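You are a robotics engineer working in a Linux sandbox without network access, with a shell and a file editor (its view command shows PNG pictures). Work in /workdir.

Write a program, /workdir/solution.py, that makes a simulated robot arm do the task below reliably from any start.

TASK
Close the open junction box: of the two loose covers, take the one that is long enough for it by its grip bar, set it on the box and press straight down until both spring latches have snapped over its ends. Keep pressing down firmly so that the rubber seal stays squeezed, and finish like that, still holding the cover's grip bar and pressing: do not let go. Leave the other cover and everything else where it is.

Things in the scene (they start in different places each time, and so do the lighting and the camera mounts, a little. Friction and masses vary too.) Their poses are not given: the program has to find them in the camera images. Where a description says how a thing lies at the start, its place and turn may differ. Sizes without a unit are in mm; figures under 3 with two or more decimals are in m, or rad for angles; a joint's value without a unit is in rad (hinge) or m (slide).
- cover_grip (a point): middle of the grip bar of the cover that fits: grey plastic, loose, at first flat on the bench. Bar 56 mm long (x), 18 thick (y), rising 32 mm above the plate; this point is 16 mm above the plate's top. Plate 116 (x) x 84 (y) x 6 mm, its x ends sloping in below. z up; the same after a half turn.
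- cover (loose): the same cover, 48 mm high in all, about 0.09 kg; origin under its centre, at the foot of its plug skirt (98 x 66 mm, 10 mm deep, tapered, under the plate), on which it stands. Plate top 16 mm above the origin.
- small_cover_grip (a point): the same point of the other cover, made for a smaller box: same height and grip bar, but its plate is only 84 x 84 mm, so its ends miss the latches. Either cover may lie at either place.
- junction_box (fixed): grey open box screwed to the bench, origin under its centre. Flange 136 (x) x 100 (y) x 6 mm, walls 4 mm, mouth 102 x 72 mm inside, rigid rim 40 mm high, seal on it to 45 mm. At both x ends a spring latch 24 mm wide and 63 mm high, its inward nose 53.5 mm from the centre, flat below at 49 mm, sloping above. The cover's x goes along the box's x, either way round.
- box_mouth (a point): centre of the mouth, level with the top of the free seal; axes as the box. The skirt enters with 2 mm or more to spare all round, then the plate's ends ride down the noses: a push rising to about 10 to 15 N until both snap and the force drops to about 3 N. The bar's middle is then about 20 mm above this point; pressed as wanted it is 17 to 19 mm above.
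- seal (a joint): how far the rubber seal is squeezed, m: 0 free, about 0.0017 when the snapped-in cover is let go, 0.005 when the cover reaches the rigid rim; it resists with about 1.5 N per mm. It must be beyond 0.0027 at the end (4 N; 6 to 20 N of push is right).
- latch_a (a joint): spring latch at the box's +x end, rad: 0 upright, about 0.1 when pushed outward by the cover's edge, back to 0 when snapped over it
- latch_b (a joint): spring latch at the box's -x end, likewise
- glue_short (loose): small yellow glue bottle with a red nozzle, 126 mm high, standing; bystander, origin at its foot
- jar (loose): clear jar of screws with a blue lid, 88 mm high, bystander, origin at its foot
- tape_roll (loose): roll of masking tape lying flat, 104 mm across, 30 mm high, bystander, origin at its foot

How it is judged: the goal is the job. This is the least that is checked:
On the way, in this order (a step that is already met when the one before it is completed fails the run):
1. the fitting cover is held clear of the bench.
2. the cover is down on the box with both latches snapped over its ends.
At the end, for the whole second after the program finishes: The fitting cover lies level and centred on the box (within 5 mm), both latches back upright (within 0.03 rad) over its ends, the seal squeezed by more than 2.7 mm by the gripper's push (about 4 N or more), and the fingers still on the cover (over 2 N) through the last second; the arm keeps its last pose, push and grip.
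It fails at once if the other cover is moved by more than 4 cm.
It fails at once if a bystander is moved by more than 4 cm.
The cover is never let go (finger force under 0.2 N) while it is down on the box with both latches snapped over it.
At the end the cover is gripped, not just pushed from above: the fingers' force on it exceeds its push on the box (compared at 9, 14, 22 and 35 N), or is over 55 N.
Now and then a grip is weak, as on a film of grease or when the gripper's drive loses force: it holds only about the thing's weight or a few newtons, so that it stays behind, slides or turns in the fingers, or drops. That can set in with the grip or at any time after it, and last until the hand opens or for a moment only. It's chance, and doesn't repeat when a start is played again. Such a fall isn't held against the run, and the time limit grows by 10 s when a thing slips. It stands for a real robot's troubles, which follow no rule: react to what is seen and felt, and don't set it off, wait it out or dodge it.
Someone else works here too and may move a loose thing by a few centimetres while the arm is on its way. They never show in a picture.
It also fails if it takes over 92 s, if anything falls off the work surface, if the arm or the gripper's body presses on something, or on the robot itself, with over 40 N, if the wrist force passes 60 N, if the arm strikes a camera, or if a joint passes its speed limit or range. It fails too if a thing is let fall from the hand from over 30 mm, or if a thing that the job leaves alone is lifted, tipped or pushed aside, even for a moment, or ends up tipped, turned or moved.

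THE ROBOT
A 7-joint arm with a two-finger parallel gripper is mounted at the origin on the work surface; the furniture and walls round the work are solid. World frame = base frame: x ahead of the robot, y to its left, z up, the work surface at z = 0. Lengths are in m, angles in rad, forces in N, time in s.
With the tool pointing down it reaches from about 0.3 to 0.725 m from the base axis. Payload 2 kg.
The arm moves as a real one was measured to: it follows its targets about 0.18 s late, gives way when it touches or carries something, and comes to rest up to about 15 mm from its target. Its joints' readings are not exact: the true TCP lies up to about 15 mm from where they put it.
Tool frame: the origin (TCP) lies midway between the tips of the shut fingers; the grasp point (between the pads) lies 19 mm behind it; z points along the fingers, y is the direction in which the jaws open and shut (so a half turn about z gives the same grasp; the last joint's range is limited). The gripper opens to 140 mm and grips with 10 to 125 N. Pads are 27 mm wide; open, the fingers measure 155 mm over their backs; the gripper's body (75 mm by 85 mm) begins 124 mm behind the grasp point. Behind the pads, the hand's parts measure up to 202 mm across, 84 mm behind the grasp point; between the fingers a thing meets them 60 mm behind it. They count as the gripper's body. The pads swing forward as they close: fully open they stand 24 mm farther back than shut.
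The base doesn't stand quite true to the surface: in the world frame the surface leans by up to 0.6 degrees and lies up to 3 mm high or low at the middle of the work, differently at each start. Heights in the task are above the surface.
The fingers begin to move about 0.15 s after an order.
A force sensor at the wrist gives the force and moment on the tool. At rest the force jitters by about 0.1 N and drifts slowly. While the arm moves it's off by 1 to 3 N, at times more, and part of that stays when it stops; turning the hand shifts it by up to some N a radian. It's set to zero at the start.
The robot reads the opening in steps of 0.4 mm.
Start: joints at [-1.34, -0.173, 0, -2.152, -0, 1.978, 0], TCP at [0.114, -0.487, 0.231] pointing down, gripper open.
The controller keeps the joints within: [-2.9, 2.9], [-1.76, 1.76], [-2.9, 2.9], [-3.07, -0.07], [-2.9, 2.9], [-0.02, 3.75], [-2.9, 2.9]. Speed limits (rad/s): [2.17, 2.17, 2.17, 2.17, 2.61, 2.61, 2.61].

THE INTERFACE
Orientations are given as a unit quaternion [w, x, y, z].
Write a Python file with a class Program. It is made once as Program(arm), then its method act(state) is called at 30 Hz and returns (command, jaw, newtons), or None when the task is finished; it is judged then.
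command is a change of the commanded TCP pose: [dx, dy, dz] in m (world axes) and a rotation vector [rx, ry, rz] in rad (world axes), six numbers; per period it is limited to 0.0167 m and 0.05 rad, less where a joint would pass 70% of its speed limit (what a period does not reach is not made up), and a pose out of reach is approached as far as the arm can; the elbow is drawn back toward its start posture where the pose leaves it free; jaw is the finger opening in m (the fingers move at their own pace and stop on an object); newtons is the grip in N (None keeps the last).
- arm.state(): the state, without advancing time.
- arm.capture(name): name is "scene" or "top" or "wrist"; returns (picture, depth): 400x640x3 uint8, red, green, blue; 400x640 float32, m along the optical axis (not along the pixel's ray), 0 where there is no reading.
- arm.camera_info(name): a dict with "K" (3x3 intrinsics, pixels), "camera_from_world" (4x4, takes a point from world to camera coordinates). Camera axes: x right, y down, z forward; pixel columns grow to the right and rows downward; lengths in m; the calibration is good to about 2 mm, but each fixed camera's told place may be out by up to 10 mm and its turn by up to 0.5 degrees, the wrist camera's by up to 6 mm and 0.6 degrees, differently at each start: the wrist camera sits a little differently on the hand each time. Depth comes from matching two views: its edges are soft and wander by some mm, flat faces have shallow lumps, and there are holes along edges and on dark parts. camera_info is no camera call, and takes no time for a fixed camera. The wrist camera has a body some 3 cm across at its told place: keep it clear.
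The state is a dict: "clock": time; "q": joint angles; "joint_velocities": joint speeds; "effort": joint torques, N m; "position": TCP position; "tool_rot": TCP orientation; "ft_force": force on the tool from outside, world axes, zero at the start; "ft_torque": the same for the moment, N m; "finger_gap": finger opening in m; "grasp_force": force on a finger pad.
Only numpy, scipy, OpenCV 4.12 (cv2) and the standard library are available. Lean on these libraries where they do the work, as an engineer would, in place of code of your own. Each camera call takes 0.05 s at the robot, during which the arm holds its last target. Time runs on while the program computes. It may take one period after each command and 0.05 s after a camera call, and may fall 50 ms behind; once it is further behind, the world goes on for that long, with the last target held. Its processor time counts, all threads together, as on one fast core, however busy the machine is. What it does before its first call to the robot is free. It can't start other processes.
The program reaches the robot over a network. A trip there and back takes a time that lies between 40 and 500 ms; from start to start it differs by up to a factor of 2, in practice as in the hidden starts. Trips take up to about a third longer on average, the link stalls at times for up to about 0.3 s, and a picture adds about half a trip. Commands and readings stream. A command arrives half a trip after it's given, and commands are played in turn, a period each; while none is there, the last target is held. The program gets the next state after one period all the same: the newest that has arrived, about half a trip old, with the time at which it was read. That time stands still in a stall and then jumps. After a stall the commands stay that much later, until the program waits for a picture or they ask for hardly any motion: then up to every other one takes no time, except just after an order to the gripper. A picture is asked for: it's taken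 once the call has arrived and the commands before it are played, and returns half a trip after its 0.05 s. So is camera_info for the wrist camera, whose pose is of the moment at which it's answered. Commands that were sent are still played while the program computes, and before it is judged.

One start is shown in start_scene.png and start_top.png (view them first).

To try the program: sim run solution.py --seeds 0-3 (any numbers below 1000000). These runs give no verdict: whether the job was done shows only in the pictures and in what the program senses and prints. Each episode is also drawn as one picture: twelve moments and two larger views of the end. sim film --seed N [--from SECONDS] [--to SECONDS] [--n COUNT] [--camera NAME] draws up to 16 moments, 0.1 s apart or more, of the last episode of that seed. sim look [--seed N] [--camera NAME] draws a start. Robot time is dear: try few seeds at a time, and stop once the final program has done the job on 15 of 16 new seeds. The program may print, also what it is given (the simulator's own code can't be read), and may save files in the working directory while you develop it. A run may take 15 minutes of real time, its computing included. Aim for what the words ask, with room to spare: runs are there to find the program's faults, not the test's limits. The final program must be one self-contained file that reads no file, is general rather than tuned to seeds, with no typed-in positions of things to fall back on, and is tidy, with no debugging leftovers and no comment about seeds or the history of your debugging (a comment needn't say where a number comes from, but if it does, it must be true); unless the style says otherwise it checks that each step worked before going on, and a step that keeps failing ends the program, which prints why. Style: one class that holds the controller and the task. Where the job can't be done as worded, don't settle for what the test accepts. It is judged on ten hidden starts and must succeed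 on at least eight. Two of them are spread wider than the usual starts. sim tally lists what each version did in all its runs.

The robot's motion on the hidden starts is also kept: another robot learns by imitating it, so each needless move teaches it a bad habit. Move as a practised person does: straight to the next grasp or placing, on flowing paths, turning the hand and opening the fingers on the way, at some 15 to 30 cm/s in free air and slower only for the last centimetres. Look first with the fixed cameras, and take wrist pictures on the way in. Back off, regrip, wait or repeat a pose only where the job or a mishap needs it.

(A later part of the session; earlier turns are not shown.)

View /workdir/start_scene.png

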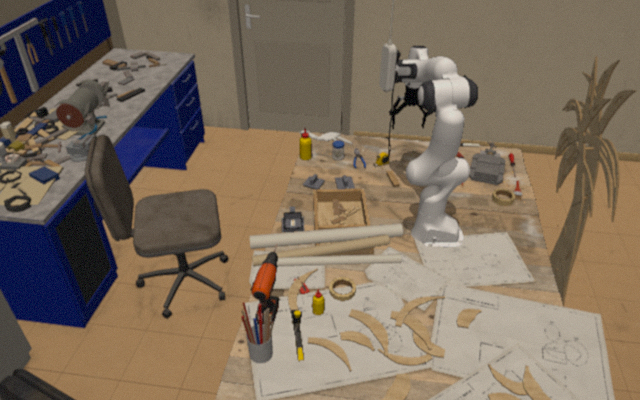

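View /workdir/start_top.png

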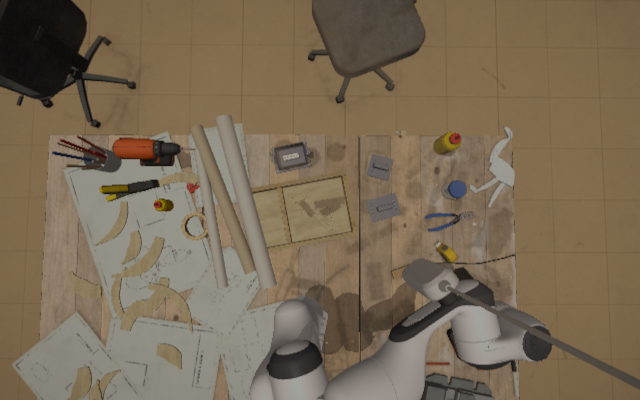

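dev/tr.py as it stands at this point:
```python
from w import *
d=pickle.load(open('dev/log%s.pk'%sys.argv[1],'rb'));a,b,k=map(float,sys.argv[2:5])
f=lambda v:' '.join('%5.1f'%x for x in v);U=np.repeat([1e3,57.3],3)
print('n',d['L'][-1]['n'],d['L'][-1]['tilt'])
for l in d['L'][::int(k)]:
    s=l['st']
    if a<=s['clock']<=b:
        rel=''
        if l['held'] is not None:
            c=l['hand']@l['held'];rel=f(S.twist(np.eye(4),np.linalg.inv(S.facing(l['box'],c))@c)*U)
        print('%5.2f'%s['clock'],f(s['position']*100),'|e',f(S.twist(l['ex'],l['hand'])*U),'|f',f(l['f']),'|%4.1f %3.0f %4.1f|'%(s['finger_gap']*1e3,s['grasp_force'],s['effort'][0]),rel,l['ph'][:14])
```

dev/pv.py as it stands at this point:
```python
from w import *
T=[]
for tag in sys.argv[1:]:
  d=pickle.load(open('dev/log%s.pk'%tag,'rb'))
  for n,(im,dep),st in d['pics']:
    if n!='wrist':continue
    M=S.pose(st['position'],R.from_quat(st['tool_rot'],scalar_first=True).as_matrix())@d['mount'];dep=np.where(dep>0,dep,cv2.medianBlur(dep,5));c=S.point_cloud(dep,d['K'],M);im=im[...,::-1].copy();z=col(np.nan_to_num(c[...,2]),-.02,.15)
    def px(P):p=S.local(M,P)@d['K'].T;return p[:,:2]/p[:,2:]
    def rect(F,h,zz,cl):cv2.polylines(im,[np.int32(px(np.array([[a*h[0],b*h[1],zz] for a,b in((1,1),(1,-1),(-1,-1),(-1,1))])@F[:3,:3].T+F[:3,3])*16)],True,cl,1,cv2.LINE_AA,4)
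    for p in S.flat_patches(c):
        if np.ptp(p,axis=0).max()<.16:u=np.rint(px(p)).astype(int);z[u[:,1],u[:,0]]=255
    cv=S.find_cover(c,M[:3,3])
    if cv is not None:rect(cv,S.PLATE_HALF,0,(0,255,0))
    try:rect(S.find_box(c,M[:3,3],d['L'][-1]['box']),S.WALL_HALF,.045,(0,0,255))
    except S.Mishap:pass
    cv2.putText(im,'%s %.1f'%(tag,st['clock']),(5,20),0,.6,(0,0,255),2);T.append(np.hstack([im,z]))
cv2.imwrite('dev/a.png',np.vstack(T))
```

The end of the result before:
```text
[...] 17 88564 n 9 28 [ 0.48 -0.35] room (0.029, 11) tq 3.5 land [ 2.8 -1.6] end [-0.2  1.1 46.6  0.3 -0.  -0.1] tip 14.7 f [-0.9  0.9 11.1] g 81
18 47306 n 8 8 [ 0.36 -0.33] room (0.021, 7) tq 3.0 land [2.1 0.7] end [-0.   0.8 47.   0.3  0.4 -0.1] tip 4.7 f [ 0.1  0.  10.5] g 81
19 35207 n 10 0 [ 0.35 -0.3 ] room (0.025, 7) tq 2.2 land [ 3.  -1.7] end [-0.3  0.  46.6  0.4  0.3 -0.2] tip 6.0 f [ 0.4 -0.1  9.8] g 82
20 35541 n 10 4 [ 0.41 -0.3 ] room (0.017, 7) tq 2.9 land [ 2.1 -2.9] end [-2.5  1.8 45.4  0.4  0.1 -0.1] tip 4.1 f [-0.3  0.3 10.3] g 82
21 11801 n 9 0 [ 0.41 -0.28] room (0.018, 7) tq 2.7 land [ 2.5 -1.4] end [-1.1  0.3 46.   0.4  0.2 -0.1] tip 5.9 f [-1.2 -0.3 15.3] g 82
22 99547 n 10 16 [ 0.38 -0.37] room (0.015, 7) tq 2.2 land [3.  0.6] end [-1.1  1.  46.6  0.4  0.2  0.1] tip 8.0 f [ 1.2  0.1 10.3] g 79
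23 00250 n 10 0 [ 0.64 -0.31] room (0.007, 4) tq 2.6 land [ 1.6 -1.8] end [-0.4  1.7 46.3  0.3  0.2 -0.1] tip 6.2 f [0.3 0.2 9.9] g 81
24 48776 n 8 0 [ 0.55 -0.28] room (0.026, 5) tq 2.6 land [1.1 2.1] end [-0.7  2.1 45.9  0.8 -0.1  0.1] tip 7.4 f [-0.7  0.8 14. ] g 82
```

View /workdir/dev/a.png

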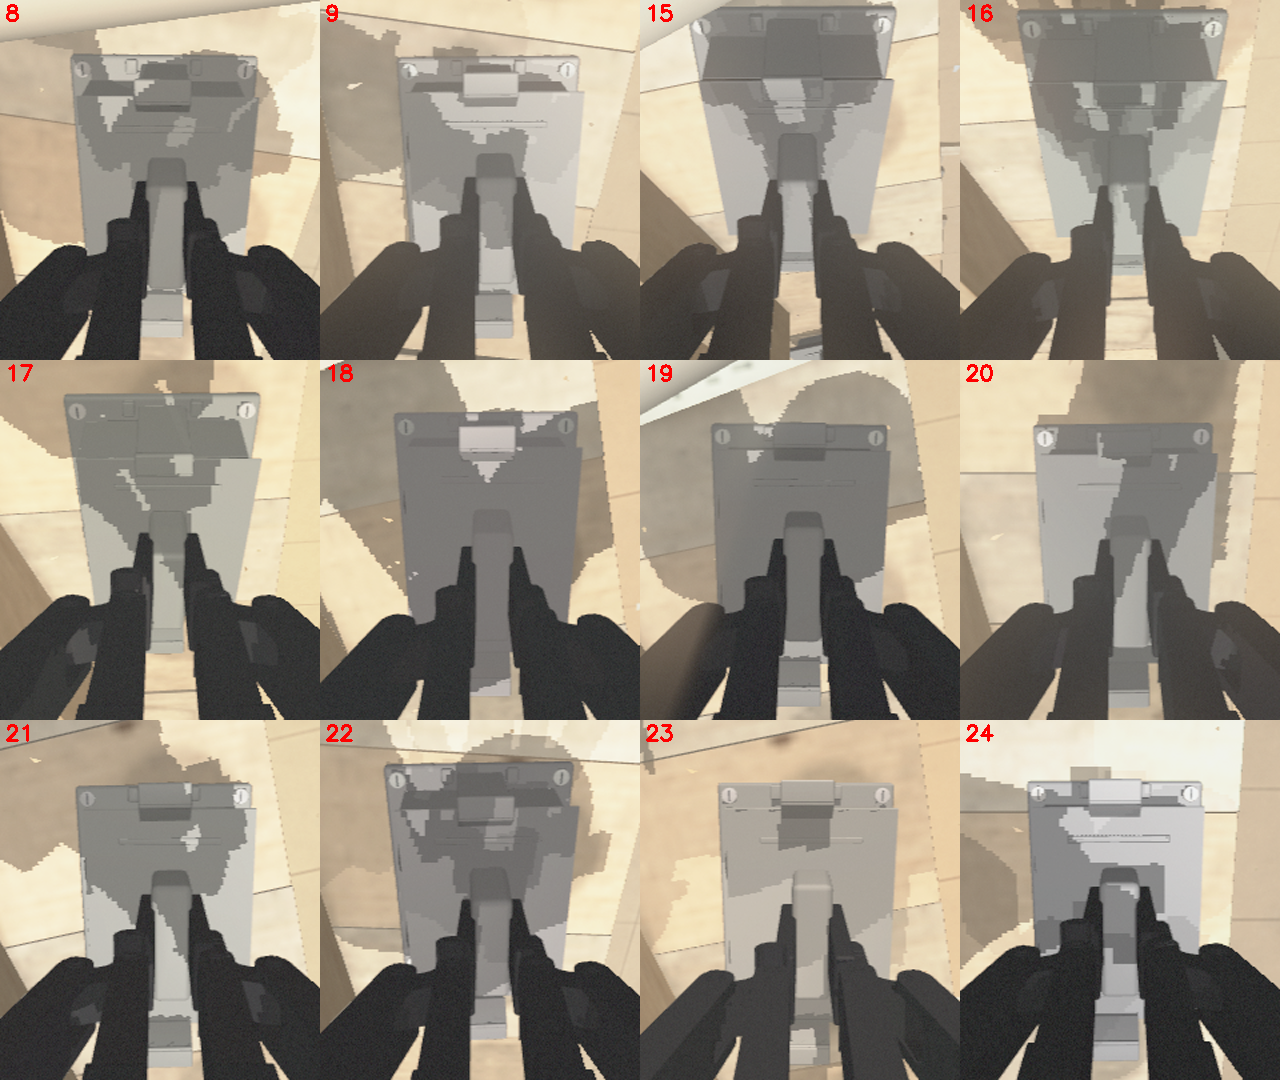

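```bash
cd /workdir; python3 dev/tr.py 50506 10 19 6 | cut -c1-6,24-;python3 dev/tr.py 50506 19 60 45 | cut -c1-6,24-; python3 dev/tr.py 48776 10 21 6 | cut -c1-6,24-;python3 dev/tr.py 35207 10.5 14 4 | cut -c1-6,24-; python3 dev/pv.py 50506 48776;python3 -c "
import cv2,numpy as np
a=cv2.imread('dev/a.png');n=len(a)//400;z=lambda i:cv2.resize(a[i*400+70:i*400+360,190:470],None,fx=2,fy=2,interpolation=2)
cv2.imwrite('dev/a.png',np.vstack([np.hstack([z(1),z(2),z(3)]),np.hstack([z(n-4),z(n-3),z(n-2)])]))"
```

View /workdir/dev/a.png

```text
n 6 12
10.13  |e  -9.0 -17.7   3.9  -0.3  -0.3  -0.1 |f   0.1   0.2  -0.8 |14.5  80  0.8| 199.7 -122.0 132.3   0.3  -0.8  -4.2 follow
10.33  |e -11.3 -16.2   4.0  -0.3  -0.3   0.2 |f   0.7   0.5  -0.8 |14.5  80  0.4| 149.0 -90.4 127.6   0.3  -0.7  -2.2 follow
10.53  |e -11.1 -13.6   5.0  -0.2  -0.4   0.4 |f  -0.5   0.8  -1.3 |14.5  80  0.2| 101.3 -58.7 121.3   0.4  -0.4  -0.7 follow
10.72  |e  -9.1  -8.2   3.7   0.1  -0.3   0.5 |f   0.2   1.2  -0.4 |17.3  21 -0.2|  62.1 -32.3 112.4   0.3  -0.0   0.1 follow
10.93  |e  -4.6  -1.0  -1.1   0.4  -0.0   0.4 |f  -0.3   0.8  -1.2 |17.3  21 -0.1|  35.3 -12.6 102.2   0.1   0.3   0.3 aim/look
11.13  |e   0.1   1.3  -3.6   0.4   0.1   0.3 |f   0.1   0.6  -1.7 |17.3  21  0.0|  25.8  -2.0  97.4  -0.1   0.4   0.3 aim/look
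11.70  |e   2.2  -3.1  -2.4  -0.1  -0.1  -0.1 |f  -0.2   0.0   0.1 |17.3  21  0.7|  27.4  -1.6  91.8  -0.8   1.6   0.9 set_down/follo
11.90  |e   2.4  -5.8  -1.8   0.1   0.0  -0.0 |f  -0.4  -0.4   0.1 |17.3  21  1.7|  27.5  -1.5  91.8  -0.8   1.6   0.8 set_down/follo
12.09  |e   2.6  -8.7   1.8   0.3   0.1   0.4 |f   0.1  -0.6   0.1 |17.3  21  1.9|  21.7  -0.5  92.0  -0.5   1.2   0.9 set_down/follo
12.30  |e  -0.8  -0.9   1.8   0.4   0.2   0.3 |f  -0.4   0.4   0.7 |17.3  21 -0.1|   6.2  -1.6  86.7  -0.3   0.8   0.5 set_down/follo
12.50  |e  -3.5   1.1   0.6   0.2   0.4   0.1 |f  -0.1   0.4   0.4 |17.3  21  0.1|   0.3  -3.6  79.8  -0.4   0.4   0.2 set_down/follo
12.69  |e  -2.4  -1.6   1.5   0.1   0.3  -0.0 |f  -0.3   0.2   0.3 |17.3  21  1.0|   1.8  -2.7  75.5  -0.3   0.2   0.0 set_down/push
12.89  |e  -0.4  -3.5   2.4  -0.1   0.2   0.0 |f  -0.1   0.0   0.4 |17.3  21  1.1|   3.6  -1.0  71.9  -0.2  -0.1   0.0 set_down/push
13.10  |e   0.7  -3.1   2.9  -0.2   0.1   0.1 |f  -0.1   0.2  -0.1 |17.3  21  1.0|   3.3   0.2  68.5  -0.1  -0.2   0.1 set_down/push
13.29  |e   1.3  -2.1   4.0  -0.2  -0.0   0.2 |f  -0.2   0.3   0.1 |17.3  21  1.0|   2.2   0.9  65.6  -0.0  -0.2   0.2 set_down/push
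13.49  |e   1.9  -1.0   4.7  -0.2  -0.1   0.2 |f  -0.4  -0.0   0.4 |17.3  21  0.9|   1.1   1.6  62.2   0.0  -0.2   0.2 set_down/push
13.69  |e   2.0  -1.3   5.5  -0.3  -0.1   0.3 |f  -0.1   0.0   1.2 |17.3  21  1.3|   1.4   1.5  58.9   0.1  -0.3   0.3 set_down/push
13.90  |e   2.0  -1.4   8.0  -0.3  -0.2   0.3 |f  -0.5   0.5   2.9 |17.3  21  1.0|   1.4   1.5  57.7   0.2  -0.3   0.3 set_down/grip/
14.09  |e   1.9  -1.0   9.0  -0.3  -0.3   0.2 |f  -0.4   0.6   3.1 |17.3  21  1.0|   1.0   1.5  56.5   0.3  -0.3   0.2 set_down/grip/
14.29  |e   0.2  -0.1   5.6  -0.1  -0.2   0.1 |f  -0.0   0.1   1.5 |54.7   1  1.0|  -0.2  -0.1  52.5   0.2  -0.1   0.1 set_down/grip/
14.50  |e   0.3  -0.5   5.0  -0.2  -0.2   0.0 |f  -0.0  -0.1   2.7 |55.1   1  1.1|   0.1  -0.1  51.8   0.2  -0.2   0.0 set_down/grip/
14.69  |e   0.2  -0.5   5.1  -0.2  -0.3  -0.1 |f  -0.4   0.1   4.7 |26.5   2  0.9|   0.0  -0.2  51.8   0.2  -0.2  -0.1 set_down/grip/
14.89  |e   0.1   2.2   3.7   0.0  -0.3  -0.1 |f   0.0   0.6   1.8 |14.8  80  0.2|  -2.7   0.1  50.5   0.3  -0.0  -0.1 press/push
15.10  |e  -0.0   2.3   6.0   0.0  -0.4  -0.2 |f  -0.6   0.7   3.5 |14.8  80  0.6|  -2.7   0.0  50.3   0.4  -0.0  -0.2 press/push
15.29  |e   0.0   2.2   9.3   0.0  -0.4  -0.2 |f  -1.2   1.1   6.0 |14.8  81  0.3|  -2.8   0.0  49.4   0.4  -0.0  -0.2 press/push
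15.49  |e   0.3   2.1  11.8  -0.1  -0.4  -0.2 |f  -1.5   1.0   7.7 |14.8  81  0.3|  -2.9   0.0  48.1   0.4  -0.1  -0.2 press/push
15.69  |e   0.8   2.4  13.7  -0.0  -0.5  -0.2 |f  -1.5   1.2   8.7 |14.8  81  0.2|  -3.5   0.3  47.4   0.5  -0.1  -0.2 press/push
15.89  |e   1.2   2.1  15.4  -0.1  -0.5  -0.2 |f  -1.5   1.0   9.9 |14.8  81  0.3|  -3.5   0.3  47.2   0.4  -0.1  -0.2 press/push
16.10  |e   1.5   1.9  16.7  -0.1  -0.4  -0.2 |f  -1.5   1.0  10.5 |14.8  81  0.3|  -3.6   0.3  47.1   0.4  -0.1  -0.2 press/push
16.63  |e   2.3   1.4  18.3  -0.0  -0.4  -0.1 |f  -1.2   0.9  11.6 |14.8  81  0.5|  -0.1   0.2  56.3   0.1  -4.3  -0.1 press/push
16.82  |e   2.4   1.3  18.2  -0.0  -0.4  -0.1 |f  -1.3   0.8  11.4 |14.8  81  0.5|  -0.1   0.2  56.3   0.1  -4.3  -0.1 press/push
17.03  |e   2.6   1.1  18.2  -0.0  -0.3  -0.1 |f  -1.0   0.8  11.3 |14.8  81  0.6|  -0.1   0.2  56.3   0.1  -4.3  -0.1 press/push
17.23  |e   2.9   1.0  18.7   0.0  -0.3  -0.1 |f  -0.8   0.8  11.8 |14.8  81  0.7|  -0.1   0.2  56.2   0.1  -4.3  -0.1 press/push
17.43  |e   3.2   0.8  19.5   0.0  -0.3  -0.1 |f  -0.8   0.6  12.2 |14.8  81  0.8|  -0.1   0.2  56.2   0.0  -4.3  -0.1 press/push
17.60  |e   3.4   0.6  20.5   0.0  -0.3  -0.1 |f  -0.9   0.6  12.6 |14.8  81  0.7|  -0.1   0.2  56.1   0.0  -4.3  -0.0 press/push
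17.83  |e   3.6   0.5  21.7   0.0  -0.3  -0.0 |f  -1.0   0.6  13.1 |14.8  81  0.7|  -0.1   0.2  56.1   0.0  -4.3  -0.0 press/push
18.03  |e   3.8   0.3  23.1   0.0  -0.3  -0.0 |f  -1.0   0.5  13.7 |14.8  81  0.8|  -0.1   0.2  56.0   0.0  -4.3  -0.0 press/push
18.23  |e   4.1   0.2  24.6   0.0  -0.3  -0.0 |f  -1.2   0.4  14.4 |14.8  82  0.8|  -0.1   0.2  56.0  -0.0  -4.3   0.0 press/push
18.43  |e   4.3   0.1  26.2  -0.0  -0.3   0.0 |f  -1.1   0.4  15.3 |14.8  82  0.8|  -0.1   0.2  56.0  -0.0  -4.3   0.0 press/push
18.63  |e   4.6  -0.0  27.7  -0.0  -0.2   0.0 |f  -1.2   0.3  16.1 |14.8  82  0.9|  -0.1   0.2  55.9  -0.0  -4.3   0.0 press/push
18.82  |e   4.9  -0.1  29.2  -0.0  -0.2   0.0 |f  -1.3   0.3  17.0 |14.8  82  0.8|  -0.1   0.1  55.9  -0.0  -4.3   0.0 press/push
n 6 12
19.12  |e   5.4  -0.3  31.5  -0.0  -0.2   0.0 |f  -1.6   0.2  18.2 |14.8  82  0.8|  -0.1   0.1  55.8  -0.0  -4.3   0.1 press/push
20.62  |e   9.0  -0.5  43.1  -0.1  -0.2   0.0 |f  -2.8  -0.2  24.0 |14.8  83  1.0|  -0.0   0.0  55.5  -0.1  -4.4   0.1 press/push
22.12  |e  14.6  -0.0  48.4  -0.0  -0.2   0.0 |f  -3.3  -0.6  28.9 |14.8  83  1.1|   0.0  -0.1  55.2  -0.1  -4.3   0.0 press/push
23.62  |e  16.0   0.9  22.6   0.3   0.0   0.1 |f   3.0  -0.1  13.8 |14.8  81  1.3|  -0.2  -0.4  55.6  -0.2  -4.0   0.1 press/push
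25.52  |e   9.4   2.7   1.1   0.1   0.7  -0.3 |f   1.3   0.4   2.8 |14.8  80  1.2|  -2.3  -2.8  58.4  -0.8  -3.8  -0.1 press/push
27.02  |e   7.8   3.3  -6.1   0.2  -0.2   0.4 |f   5.3   0.5  -2.8 |14.8  80  1.7|  -3.1  -3.5  59.2   0.1  -3.9   0.6 press/push
28.51  |e   2.8   1.1  25.1   0.4  -1.1   0.3 |f   1.1   1.9  16.6 |14.8  82  0.0|  -2.5  -3.4  54.8   1.1  -3.8   0.4 press/push
30.01  |e   2.8  -2.8  38.6  -0.4   0.1  -0.7 |f  -1.4   0.8  21.9 |14.8  83  0.1|  -2.0  -3.6  54.7  -0.2  -4.4  -0.5 press/push
31.51  |e   6.0  -1.9  43.3   0.1  -0.3   0.2 |f   0.1  -0.7  26.4 |14.8  83  0.7|  -2.2  -3.4  54.0   0.2  -3.9   0.3 press/push
33.01  |e   5.7  -1.4  22.2   0.2  -0.2   0.5 |f   1.7   0.9  17.2 |14.8  82  0.6|  -2.2  -3.2  54.4   0.2  -3.9   0.6 press/push
34.94  |e  -0.1  -3.2  -1.6   0.1   0.6  -0.2 |f   4.7   0.8  -1.9 |14.8  80  0.6|  -2.3  -3.7  59.2  -0.8  -3.8  -0.0 press/push
36.44  |e  -0.2  -2.3 -10.1  -0.3   0.5   0.1 |f   4.9  -2.0  -4.6 |14.8  80  2.9|  -3.2  -3.4  60.0  -0.7  -4.1   0.2 press/push
37.95  |e  -2.6  -0.7  19.6  -0.3  -0.1   0.2 |f   0.2  -1.6  13.8 |14.8  82  1.2|  -2.5  -3.1  55.4  -0.1  -4.3   0.3 press/push
39.45  |e  -1.0   1.1  32.4  -0.3  -0.2   0.2 |f  -2.6  -0.4  22.9 |14.8  83  0.2|  -2.2  -3.1  54.9  -0.1  -4.2   0.3 press/push
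40.95  |e   3.6   1.8  41.4  -0.1  -0.4   0.2 |f  -2.2  -0.3  27.3 |14.8  83 -0.1|  -2.1  -3.2  54.5   0.2  -4.1   0.3 press/push
42.44  |e   7.0   2.1  26.0   0.1  -0.4  -0.0 |f   1.3  -0.1  17.3 |14.8  82 -0.4|  -2.2  -3.4  54.8   0.2  -3.9   0.0 press/push
44.36  |e   0.8   1.4   2.1   0.2   0.3  -0.4 |f   3.9   1.2   0.4 |14.8  80  0.2|  -2.2  -3.8  58.8  -0.5  -3.9  -0.3 press/push
45.86  |e   0.2   1.6 -14.8   0.1   0.4  -0.3 |f   4.7   1.0  -6.6 |14.8  79  0.8|  -2.5  -3.7  59.5  -0.6  -3.9  -0.2 press/push
47.36  |e  -2.2   1.6  16.0   0.2   0.0   0.2 |f   2.0  -0.0  10.7 |14.8  81  0.4|  -2.4  -3.3  55.0  -0.2  -3.9   0.3 press/push
48.85  |e  -3.2   0.7  33.2   0.1  -0.0   0.1 |f  -1.7   0.0  21.9 |14.8  82  0.9|  -2.2  -3.3  54.5  -0.1  -4.0   0.2 press/push
50.36  |e   0.7   0.9  42.2  -0.1  -0.2   0.1 |f  -1.9   0.1  27.9 |14.8  83  1.0|  -2.2  -3.4  54.4  -0.0  -4.3   0.1 press/push
51.84  |e   3.8   0.6  28.9  -0.1  -0.2   0.1 |f   0.0   1.3  18.4 |14.8  82  0.5|  -2.2  -3.4  54.8   0.0  -4.3   0.1 press/push
53.64  |e   0.8  -1.4  10.5   0.2   0.1  -0.3 |f   3.6   0.2   5.6 |14.8  81  0.1|  -2.3  -3.5  56.4  -0.2  -3.7  -0.1 press/push
55.14  |e  -2.0  -0.5 -20.0   0.2   0.6  -0.4 |f   5.7  -0.5  -9.3 |14.8  79  1.8|  -2.9  -3.6  60.1  -0.7  -3.6  -0.2 follow
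57.00  |e  -9.9  -6.5   7.2  -0.9   0.7  -0.2 |f   0.7  -0.2  -0.1 |14.8  82 -0.4|  26.1  -8.8 101.0  -0.0  -4.0  -0.2 set_down/follo
58.50  |e   1.0  -1.1   4.4  -0.3   0.2   0.2 |f   0.3   0.3   0.5 |14.8  82 -0.3|   1.1   0.7  61.2  -0.2  -0.2   0.2 press/push
60.00  |e   3.4   1.2  24.8   0.2  -0.5   0.2 |f  -0.9   0.2  14.0 |14.8  83  0.3|   0.5   3.3  47.0   0.5   0.1   0.2 press/push
n 8 0
10.51  |e  -2.0  -4.1  -3.1  -0.2   0.6  -0.3 |f   0.1   0.1  -0.2 |14.8  81  0.5|  32.8 -15.3  92.9   0.1   1.1  -1.4 set_down/follo
10.71  |e  -2.2  -4.3  -3.0  -0.2   0.6  -0.3 |f   0.2   0.1  -0.1 |14.8  81  0.5|  32.4 -15.3  92.9   0.1   1.1  -1.3 set_down/follo
10.91  |e  -3.5  -8.3  -0.7   0.0   0.3  -0.3 |f   0.4  -0.5  -0.2 |14.8  81  1.9|  29.7 -13.5  93.1   0.2   1.0  -1.1 set_down/follo
11.12  |e  -2.1  -1.1   1.0   0.4  -0.0  -0.0 |f  -0.1   0.3   0.3 |14.8  81 -0.2|  12.5  -7.4  90.3   0.3   0.9  -0.5 set_down/follo
11.30  |e  -2.0   4.2   0.5   0.3   0.0   0.1 |f   0.0   0.5  -0.2 |14.8  81 -0.6|   0.5  -4.1  83.9   0.1   0.5  -0.0 set_down/follo
11.52  |e  -2.3   3.8  -1.6   0.2   0.3   0.1 |f   0.3   0.3  -0.2 |14.8  81  0.2|  -2.3  -3.0  76.3  -0.3   0.3   0.1 press/push
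11.71  |e  -0.6   1.4  -1.4   0.2   0.1  -0.0 |f   0.4   0.2  -0.1 |14.8  81  0.6|  -1.0  -0.8  71.3  -0.1   0.2  -0.1 press/push
11.91  |e   0.8  -0.2  -0.2   0.1   0.0  -0.2 |f   1.0  -0.2  -0.3 |14.8  81  0.6|   0.3   0.8  67.4  -0.0   0.1  -0.2 press/push
12.11  |e   2.1  -1.1   1.2   0.1  -0.1  -0.2 |f   0.3   0.0  -0.2 |14.8  81  0.6|   1.1   2.1  63.9   0.1   0.1  -0.2 press/push
12.31  |e   2.2  -1.1   4.3  -0.0  -0.1  -0.2 |f  -0.6   0.1   2.7 |14.8  81  0.4|   1.0   2.3  62.0   0.1  -0.0  -0.2 press/push
12.52  |e   2.1  -0.9   7.8  -0.1  -0.2  -0.1 |f  -1.5  -0.0   5.5 |14.8  81  0.3|   0.8   2.3  60.4   0.2  -0.1  -0.1 press/push
12.72  |e   2.2  -0.8  11.7  -0.2  -0.3  -0.0 |f  -2.1   0.1   8.2 |14.8  82  0.2|   0.6   2.3  59.4   0.3  -0.2  -0.0 press/push
12.91  |e   2.6  -0.7  15.3  -0.3  -0.4  -0.1 |f  -3.1  -0.3  11.4 |14.8  82  0.3|   0.6   2.3  58.9   0.4  -0.3  -0.1 press/push
13.11  |e   3.1  -0.7  18.5  -0.2  -0.4  -0.2 |f  -3.7  -0.4  13.0 |14.8  82  0.4|   0.5   2.3  58.8   0.4  -0.3  -0.2 press/push
13.32  |e   3.7  -0.6  20.7  -0.2  -0.4  -0.2 |f  -3.8  -0.4  14.5 |14.8  82  0.3|   0.5   2.3  58.7   0.4  -0.2  -0.2 press/push
13.51  |e   4.5  -0.6  22.5  -0.1  -0.4  -0.2 |f  -3.7  -0.5  15.2 |14.8  82  0.4|   0.5   2.2  58.6   0.4  -0.1  -0.2 press/push
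13.71  |e   5.3  -0.5  24.1  -0.1  -0.5  -0.2 |f  -3.9  -0.5  15.7 |14.8  82  0.4|   0.5   2.1  58.4   0.5  -0.1  -0.2 press/push
13.92  |e   6.2  -0.4  25.8  -0.0  -0.5  -0.2 |f  -4.1  -0.7  16.8 |14.8  82  0.4|   0.5   2.0  58.3   0.5  -0.0  -0.2 press/push
14.11  |e   7.0  -0.3  27.6   0.0  -0.6  -0.2 |f  -4.0  -0.5  17.7 |14.8  83  0.4|   0.5   2.0  58.2   0.6   0.0  -0.2 press/push
14.31  |e   7.9  -0.1  29.2   0.1  -0.6  -0.2 |f  -3.9  -0.2  18.5 |14.8  83  0.4|   0.5   1.9  58.1   0.6   0.1  -0.2 press/push
14.51  |e   8.8  -0.0  30.8   0.1  -0.7  -0.2 |f  -3.7  -0.1  19.2 |14.8  83  0.4|   0.5   1.8  58.0   0.7   0.1  -0.2 press/push
14.72  |e   9.7   0.0  32.5   0.1  -0.7  -0.1 |f  -3.7  -0.2  20.1 |14.8  83  0.4|   0.5   1.8  58.0   0.7   0.1  -0.1 press/push
14.91  |e  10.5   0.1  34.2   0.1  -0.7  -0.1 |f  -3.7  -0.2  20.9 |14.8  83  0.5|   0.5   1.7  57.9   0.7   0.1  -0.1 press/push
15.12  |e  11.4   0.1  35.9   0.1  -0.7  -0.1 |f  -3.6  -0.1  21.8 |14.8  83  0.5|   0.5   1.7  57.8   0.7   0.1  -0.1 press/push
15.31  |e  12.2   0.2  37.6   0.1  -0.7  -0.1 |f  -3.6  -0.2  22.6 |14.8  83  0.5|   0.5   1.6  57.8   0.7   0.1  -0.1 press/push
15.51  |e  13.0   0.2  39.2   0.1  -0.7  -0.1 |f  -3.6  -0.2  23.4 |14.8  83  0.5|   0.5   1.6  57.8   0.7   0.1  -0.1 press/push
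15.70  |e  13.9   0.2  40.8   0.1  -0.7  -0.1 |f  -3.6  -0.3  24.1 |14.8  83  0.6|   0.5   1.5  57.7   0.7   0.1  -0.1 press/push
15.91  |e  14.7   0.3  42.5   0.1  -0.7  -0.1 |f  -3.7  -0.3  25.0 |14.8  83  0.6|   0.5   1.5  57.7   0.7   0.1  -0.1 press/push
16.11  |e  15.5   0.3  44.1   0.1  -0.7  -0.1 |f  -3.7  -0.3  25.9 |14.8  83  0.6|   0.6   1.5  57.6   0.7   0.1  -0.1 press/push
16.31  |e  16.4   0.4  45.3   0.1  -0.7  -0.1 |f  -3.8  -0.4  26.5 |14.8  84  0.6|   0.5   1.4  57.6   0.7   0.1  -0.1 press/push
16.51  |e  17.3   0.5  46.2   0.1  -0.7  -0.1 |f  -3.6  -0.5  26.8 |14.8  84  0.7|   0.6   1.4  57.6   0.7   0.1  -0.1 press/push
16.71  |e  18.2   0.6  46.8   0.1  -0.7  -0.1 |f  -3.6  -0.5  27.2 |14.8  84  0.6|   0.6   1.4  57.6   0.7   0.1  -0.1 press/push
16.90  |e  19.0   0.7  47.3   0.1  -0.7  -0.1 |f  -3.6  -0.6  27.3 |14.8  84  0.7|   0.6   1.4  57.5   0.7   0.1  -0.1 press/push
17.11  |e  19.9   0.8  47.6   0.1  -0.7  -0.1 |f  -3.7  -0.5  27.5 |14.8  84  0.6|   0.6   1.4  57.5   0.7   0.1  -0.1 press/push
17.30  |e  20.8   0.9  47.0   0.1  -0.7  -0.1 |f  -3.6  -0.5  27.5 |14.8  84  0.6|   0.6   1.3  57.5   0.7   0.1  -0.1 press/push
17.51  |e  21.6   1.0  43.6   0.1  -0.7  -0.1 |f  -1.7  -0.2  24.0 |14.8  83  0.6|   0.6   1.3  57.6   0.7   0.1  -0.1 press/push
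17.71  |e  22.4   1.1  39.1   0.1  -0.7  -0.0 |f  -0.2   0.0  20.1 |14.8  83  0.7|   0.6   1.3  57.7   0.7   0.1  -0.0 press/push
17.91  |e  22.8   1.2  34.5   0.1  -0.6  -0.0 |f   1.1   0.2  17.8 |14.8  83  0.6|   0.6   1.2  57.8   0.7   0.1  -0.0 press/push
18.11  |e  22.8   1.2  31.1   0.1  -0.6  -0.0 |f   2.1   0.4  15.5 |14.8  82  0.6|   0.6   1.2  57.9   0.6   0.1  -0.0 press/push
18.67  |e  21.7   0.9  27.8   0.1  -0.3  -0.0 |f   3.4   0.7  12.2 |14.8  82  0.7|   0.5   1.4  58.0   0.8  -0.0   0.2 press/push
18.86  |e  21.7   0.9  27.9   0.1  -0.2  -0.0 |f   3.6   0.6  12.0 |14.8  82  0.7|   0.5   1.4  58.1   0.7  -0.0   0.2 press/push
19.07  |e  21.2   0.8  25.6   0.0  -0.2   0.0 |f   3.8   0.7  10.7 |14.8  82  0.6|   0.5   1.4  58.2   0.7  -0.0   0.2 press/push
19.27  |e  20.3   0.8  21.7   0.0  -0.1   0.1 |f   4.4   0.7   8.1 |14.8  82  0.6|   0.4   1.3  58.6   0.6  -0.1   0.3 press/push
19.47  |e  13.4   1.1  15.4  -0.1   1.0   0.3 |f   1.9   1.6   5.8 |14.8  81  0.1|  -0.2  -4.8  57.0  -0.5  -0.1   0.5 press/push
19.67  |e  11.4   0.8  10.4  -0.1   1.3   0.3 |f   3.2   1.2   2.8 |14.8  81  0.3|  -0.1  -5.9  57.0  -0.8  -0.2   0.5 press/push
19.87  |e  10.7   0.4   6.5  -0.2   1.4   0.3 |f   2.7   0.8   1.3 |14.8  81  0.3|   0.1  -5.9  58.0  -0.9  -0.2   0.5 press/push
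20.07  |e  10.4   0.2   2.4  -0.2   1.5   0.3 |f   2.6   0.6   0.9 |14.8  81  0.4|   0.1  -5.9  58.8  -1.0  -0.2   0.5 press/push
20.27  |e  10.3   0.2  -0.5  -0.2   1.4   0.3 |f   2.2   0.5   0.2 |14.8  81  0.5|   0.1  -5.9  60.2  -0.9  -0.2   0.5 follow
20.47  |e   6.0  -0.7  -2.0  -0.3   1.7   0.3 |f   0.6   0.0  -0.4 |14.8  81  0.6|   0.9 -10.3  62.6  -1.2  -0.3   0.5 follow
20.66  |e   2.3  -1.2  -3.9  -0.3   1.7   0.3 |f   0.6   0.2  -0.6 |14.8  81  0.6|   1.5 -14.0  66.0  -1.2  -0.3   0.5 follow
20.87  |e  -0.6  -0.5  -9.8  -0.3   1.6   0.3 |f   0.7  -0.0  -1.0 |14.8  81  0.3|   2.2 -16.6  75.6  -1.1  -0.4   0.5 follow
n 10 0
10.79  |e   0.8  -4.3  -3.7   0.1  -0.0  -0.0 |f  -0.1  -0.0  -0.2 |14.8  80  0.5|  30.0   5.1  92.0  -1.2   1.0   1.7 set_down/follo
10.93  |e   0.8  -4.1  -3.7   0.1  -0.0  -0.0 |f  -0.3   0.0  -0.3 |14.8  80  0.6|  29.9   5.0  92.0  -1.2   1.0   1.7 set_down/follo
11.04  |e   0.8  -4.5  -3.7   0.1  -0.0  -0.0 |f  -0.3  -0.1  -0.2 |14.8  80  0.7|  30.0   5.1  91.9  -1.2   1.0   1.7 set_down/follo
11.20  |e   0.5  -6.6  -3.2   0.2   0.1   0.2 |f  -0.1  -0.6   0.0 |14.8  80  1.6|  29.5   4.8  91.7  -1.3   0.9   1.7 set_down/follo
11.32  |e  -0.8  -8.6  -1.6   0.2   0.4   0.4 |f   0.2  -1.0   0.5 |14.8  81  2.1|  25.6   3.2  91.1  -1.2   0.7   1.5 set_down/follo
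11.44  |e  -1.5  -5.5   0.6   0.3   0.4   0.3 |f   0.1  -0.9   0.4 |14.8  81  0.7|  16.4   1.1  90.0  -1.0   0.6   1.0 set_down/follo
11.57  |e  -2.2   1.2   1.5   0.5   0.4   0.2 |f  -0.3  -0.2   0.4 |14.8  81 -0.6|   5.3  -1.6  87.0  -0.8   0.6   0.6 set_down/follo
11.72  |e  -2.1   4.8   1.1   0.5   0.4   0.1 |f  -0.1   0.1   0.2 |14.8  81 -0.3|  -1.2  -2.7  82.5  -0.6   0.5   0.3 set_down/follo
11.87  |e  -1.3   3.6   0.9   0.5   0.4   0.0 |f   0.1  -0.3   0.0 |14.8  81  0.4|  -1.8  -1.8  78.6  -0.5   0.4   0.1 press/push
12.00  |e  -0.6   1.3   1.2   0.4   0.3  -0.1 |f  -0.2  -0.5   0.3 |14.8  80  0.8|  -0.5  -0.8  75.4  -0.4   0.3  -0.0 press/push
12.12  |e  -0.8  -0.4   1.5   0.3   0.3  -0.1 |f  -0.2  -0.2   0.3 |14.8  80  0.8|   0.9  -0.7  72.5  -0.3   0.2  -0.1 press/push
12.27  |e  -1.5  -1.7   1.6   0.2   0.2  -0.1 |f   0.2  -0.7   0.0 |14.8  80  0.9|   2.1  -1.1  69.5  -0.2   0.1  -0.1 press/push
12.40  |e  -2.0  -2.4   2.2   0.1   0.1  -0.1 |f  -0.1  -0.3  -0.1 |14.8  80  0.8|   2.7  -1.5  66.8  -0.1   0.1  -0.1 press/push
12.53  |e  -2.1  -2.6   2.4  -0.0   0.0  -0.1 |f  -0.1  -0.3   0.2 |14.8  81  0.7|   3.0  -1.7  63.8  -0.0  -0.0  -0.0 press/push
12.67  |e  -1.4  -1.8   3.0  -0.1  -0.1   0.0 |f   0.1   0.1   0.4 |14.8  81  0.3|   2.0  -1.2  61.0   0.1  -0.0   0.0 press/push
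12.79  |e  -0.7  -0.4   4.2  -0.1  -0.2   0.2 |f  -0.2   0.4   1.3 |14.8  81  0.0|   0.5  -0.8  58.9   0.2  -0.0   0.2 press/push
12.92  |e  -0.2  -0.4   6.4  -0.1  -0.3   0.2 |f  -0.5   0.2   3.6 |14.8  81  0.3|   0.3  -0.3  57.7   0.3  -0.1   0.2 press/push
13.06  |e   0.2  -0.4   9.3  -0.2  -0.4   0.1 |f  -0.8   0.4   4.6 |14.8  81  0.4|   0.2   0.0  57.3   0.4  -0.1   0.1 press/push
13.20  |e   0.8  -0.5  11.8  -0.2  -0.5   0.0 |f  -0.8   0.3   5.8 |14.8  81  0.4|   0.2   0.6  56.5   0.5  -0.1   0.0 press/push
13.32  |e   1.3  -0.5  14.4  -0.2  -0.6  -0.0 |f  -1.0   0.1   7.5 |14.8  81  0.4|   0.1   1.1  55.7   0.6  -0.1  -0.1 press/push
13.45  |e   1.7  -0.6  17.2  -0.2  -0.6  -0.1 |f  -1.6  -0.2   9.5 |14.8  82  0.4|   0.1   1.3  55.2   0.7  -0.1  -0.1 press/push
13.59  |e   1.7  -0.6  19.9  -0.2  -0.7  -0.2 |f  -2.1  -0.4  10.8 |14.8  82  0.3|   0.0   1.2  55.0   0.7  -0.1  -0.2 press/push
13.72  |e   1.8  -0.6  22.0  -0.2  -0.7  -0.2 |f  -2.5  -0.3  11.5 |14.8  82  0.4|  -0.0   1.1  54.5   0.7  -0.1  -0.2 press/push
13.86  |e   2.0  -0.5  23.8  -0.2  -0.7  -0.3 |f  -2.6  -0.3  12.4 |14.8  82  0.4|  -0.0   1.1  54.1   0.7  -0.0  -0.3 press/push
14.00  |e   2.2  -0.5  25.5  -0.1  -0.7  -0.2 |f  -2.7  -0.3  13.2 |14.8  82  0.4|  -0.1   1.0  53.7   0.7  -0.0  -0.3 press/push
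```

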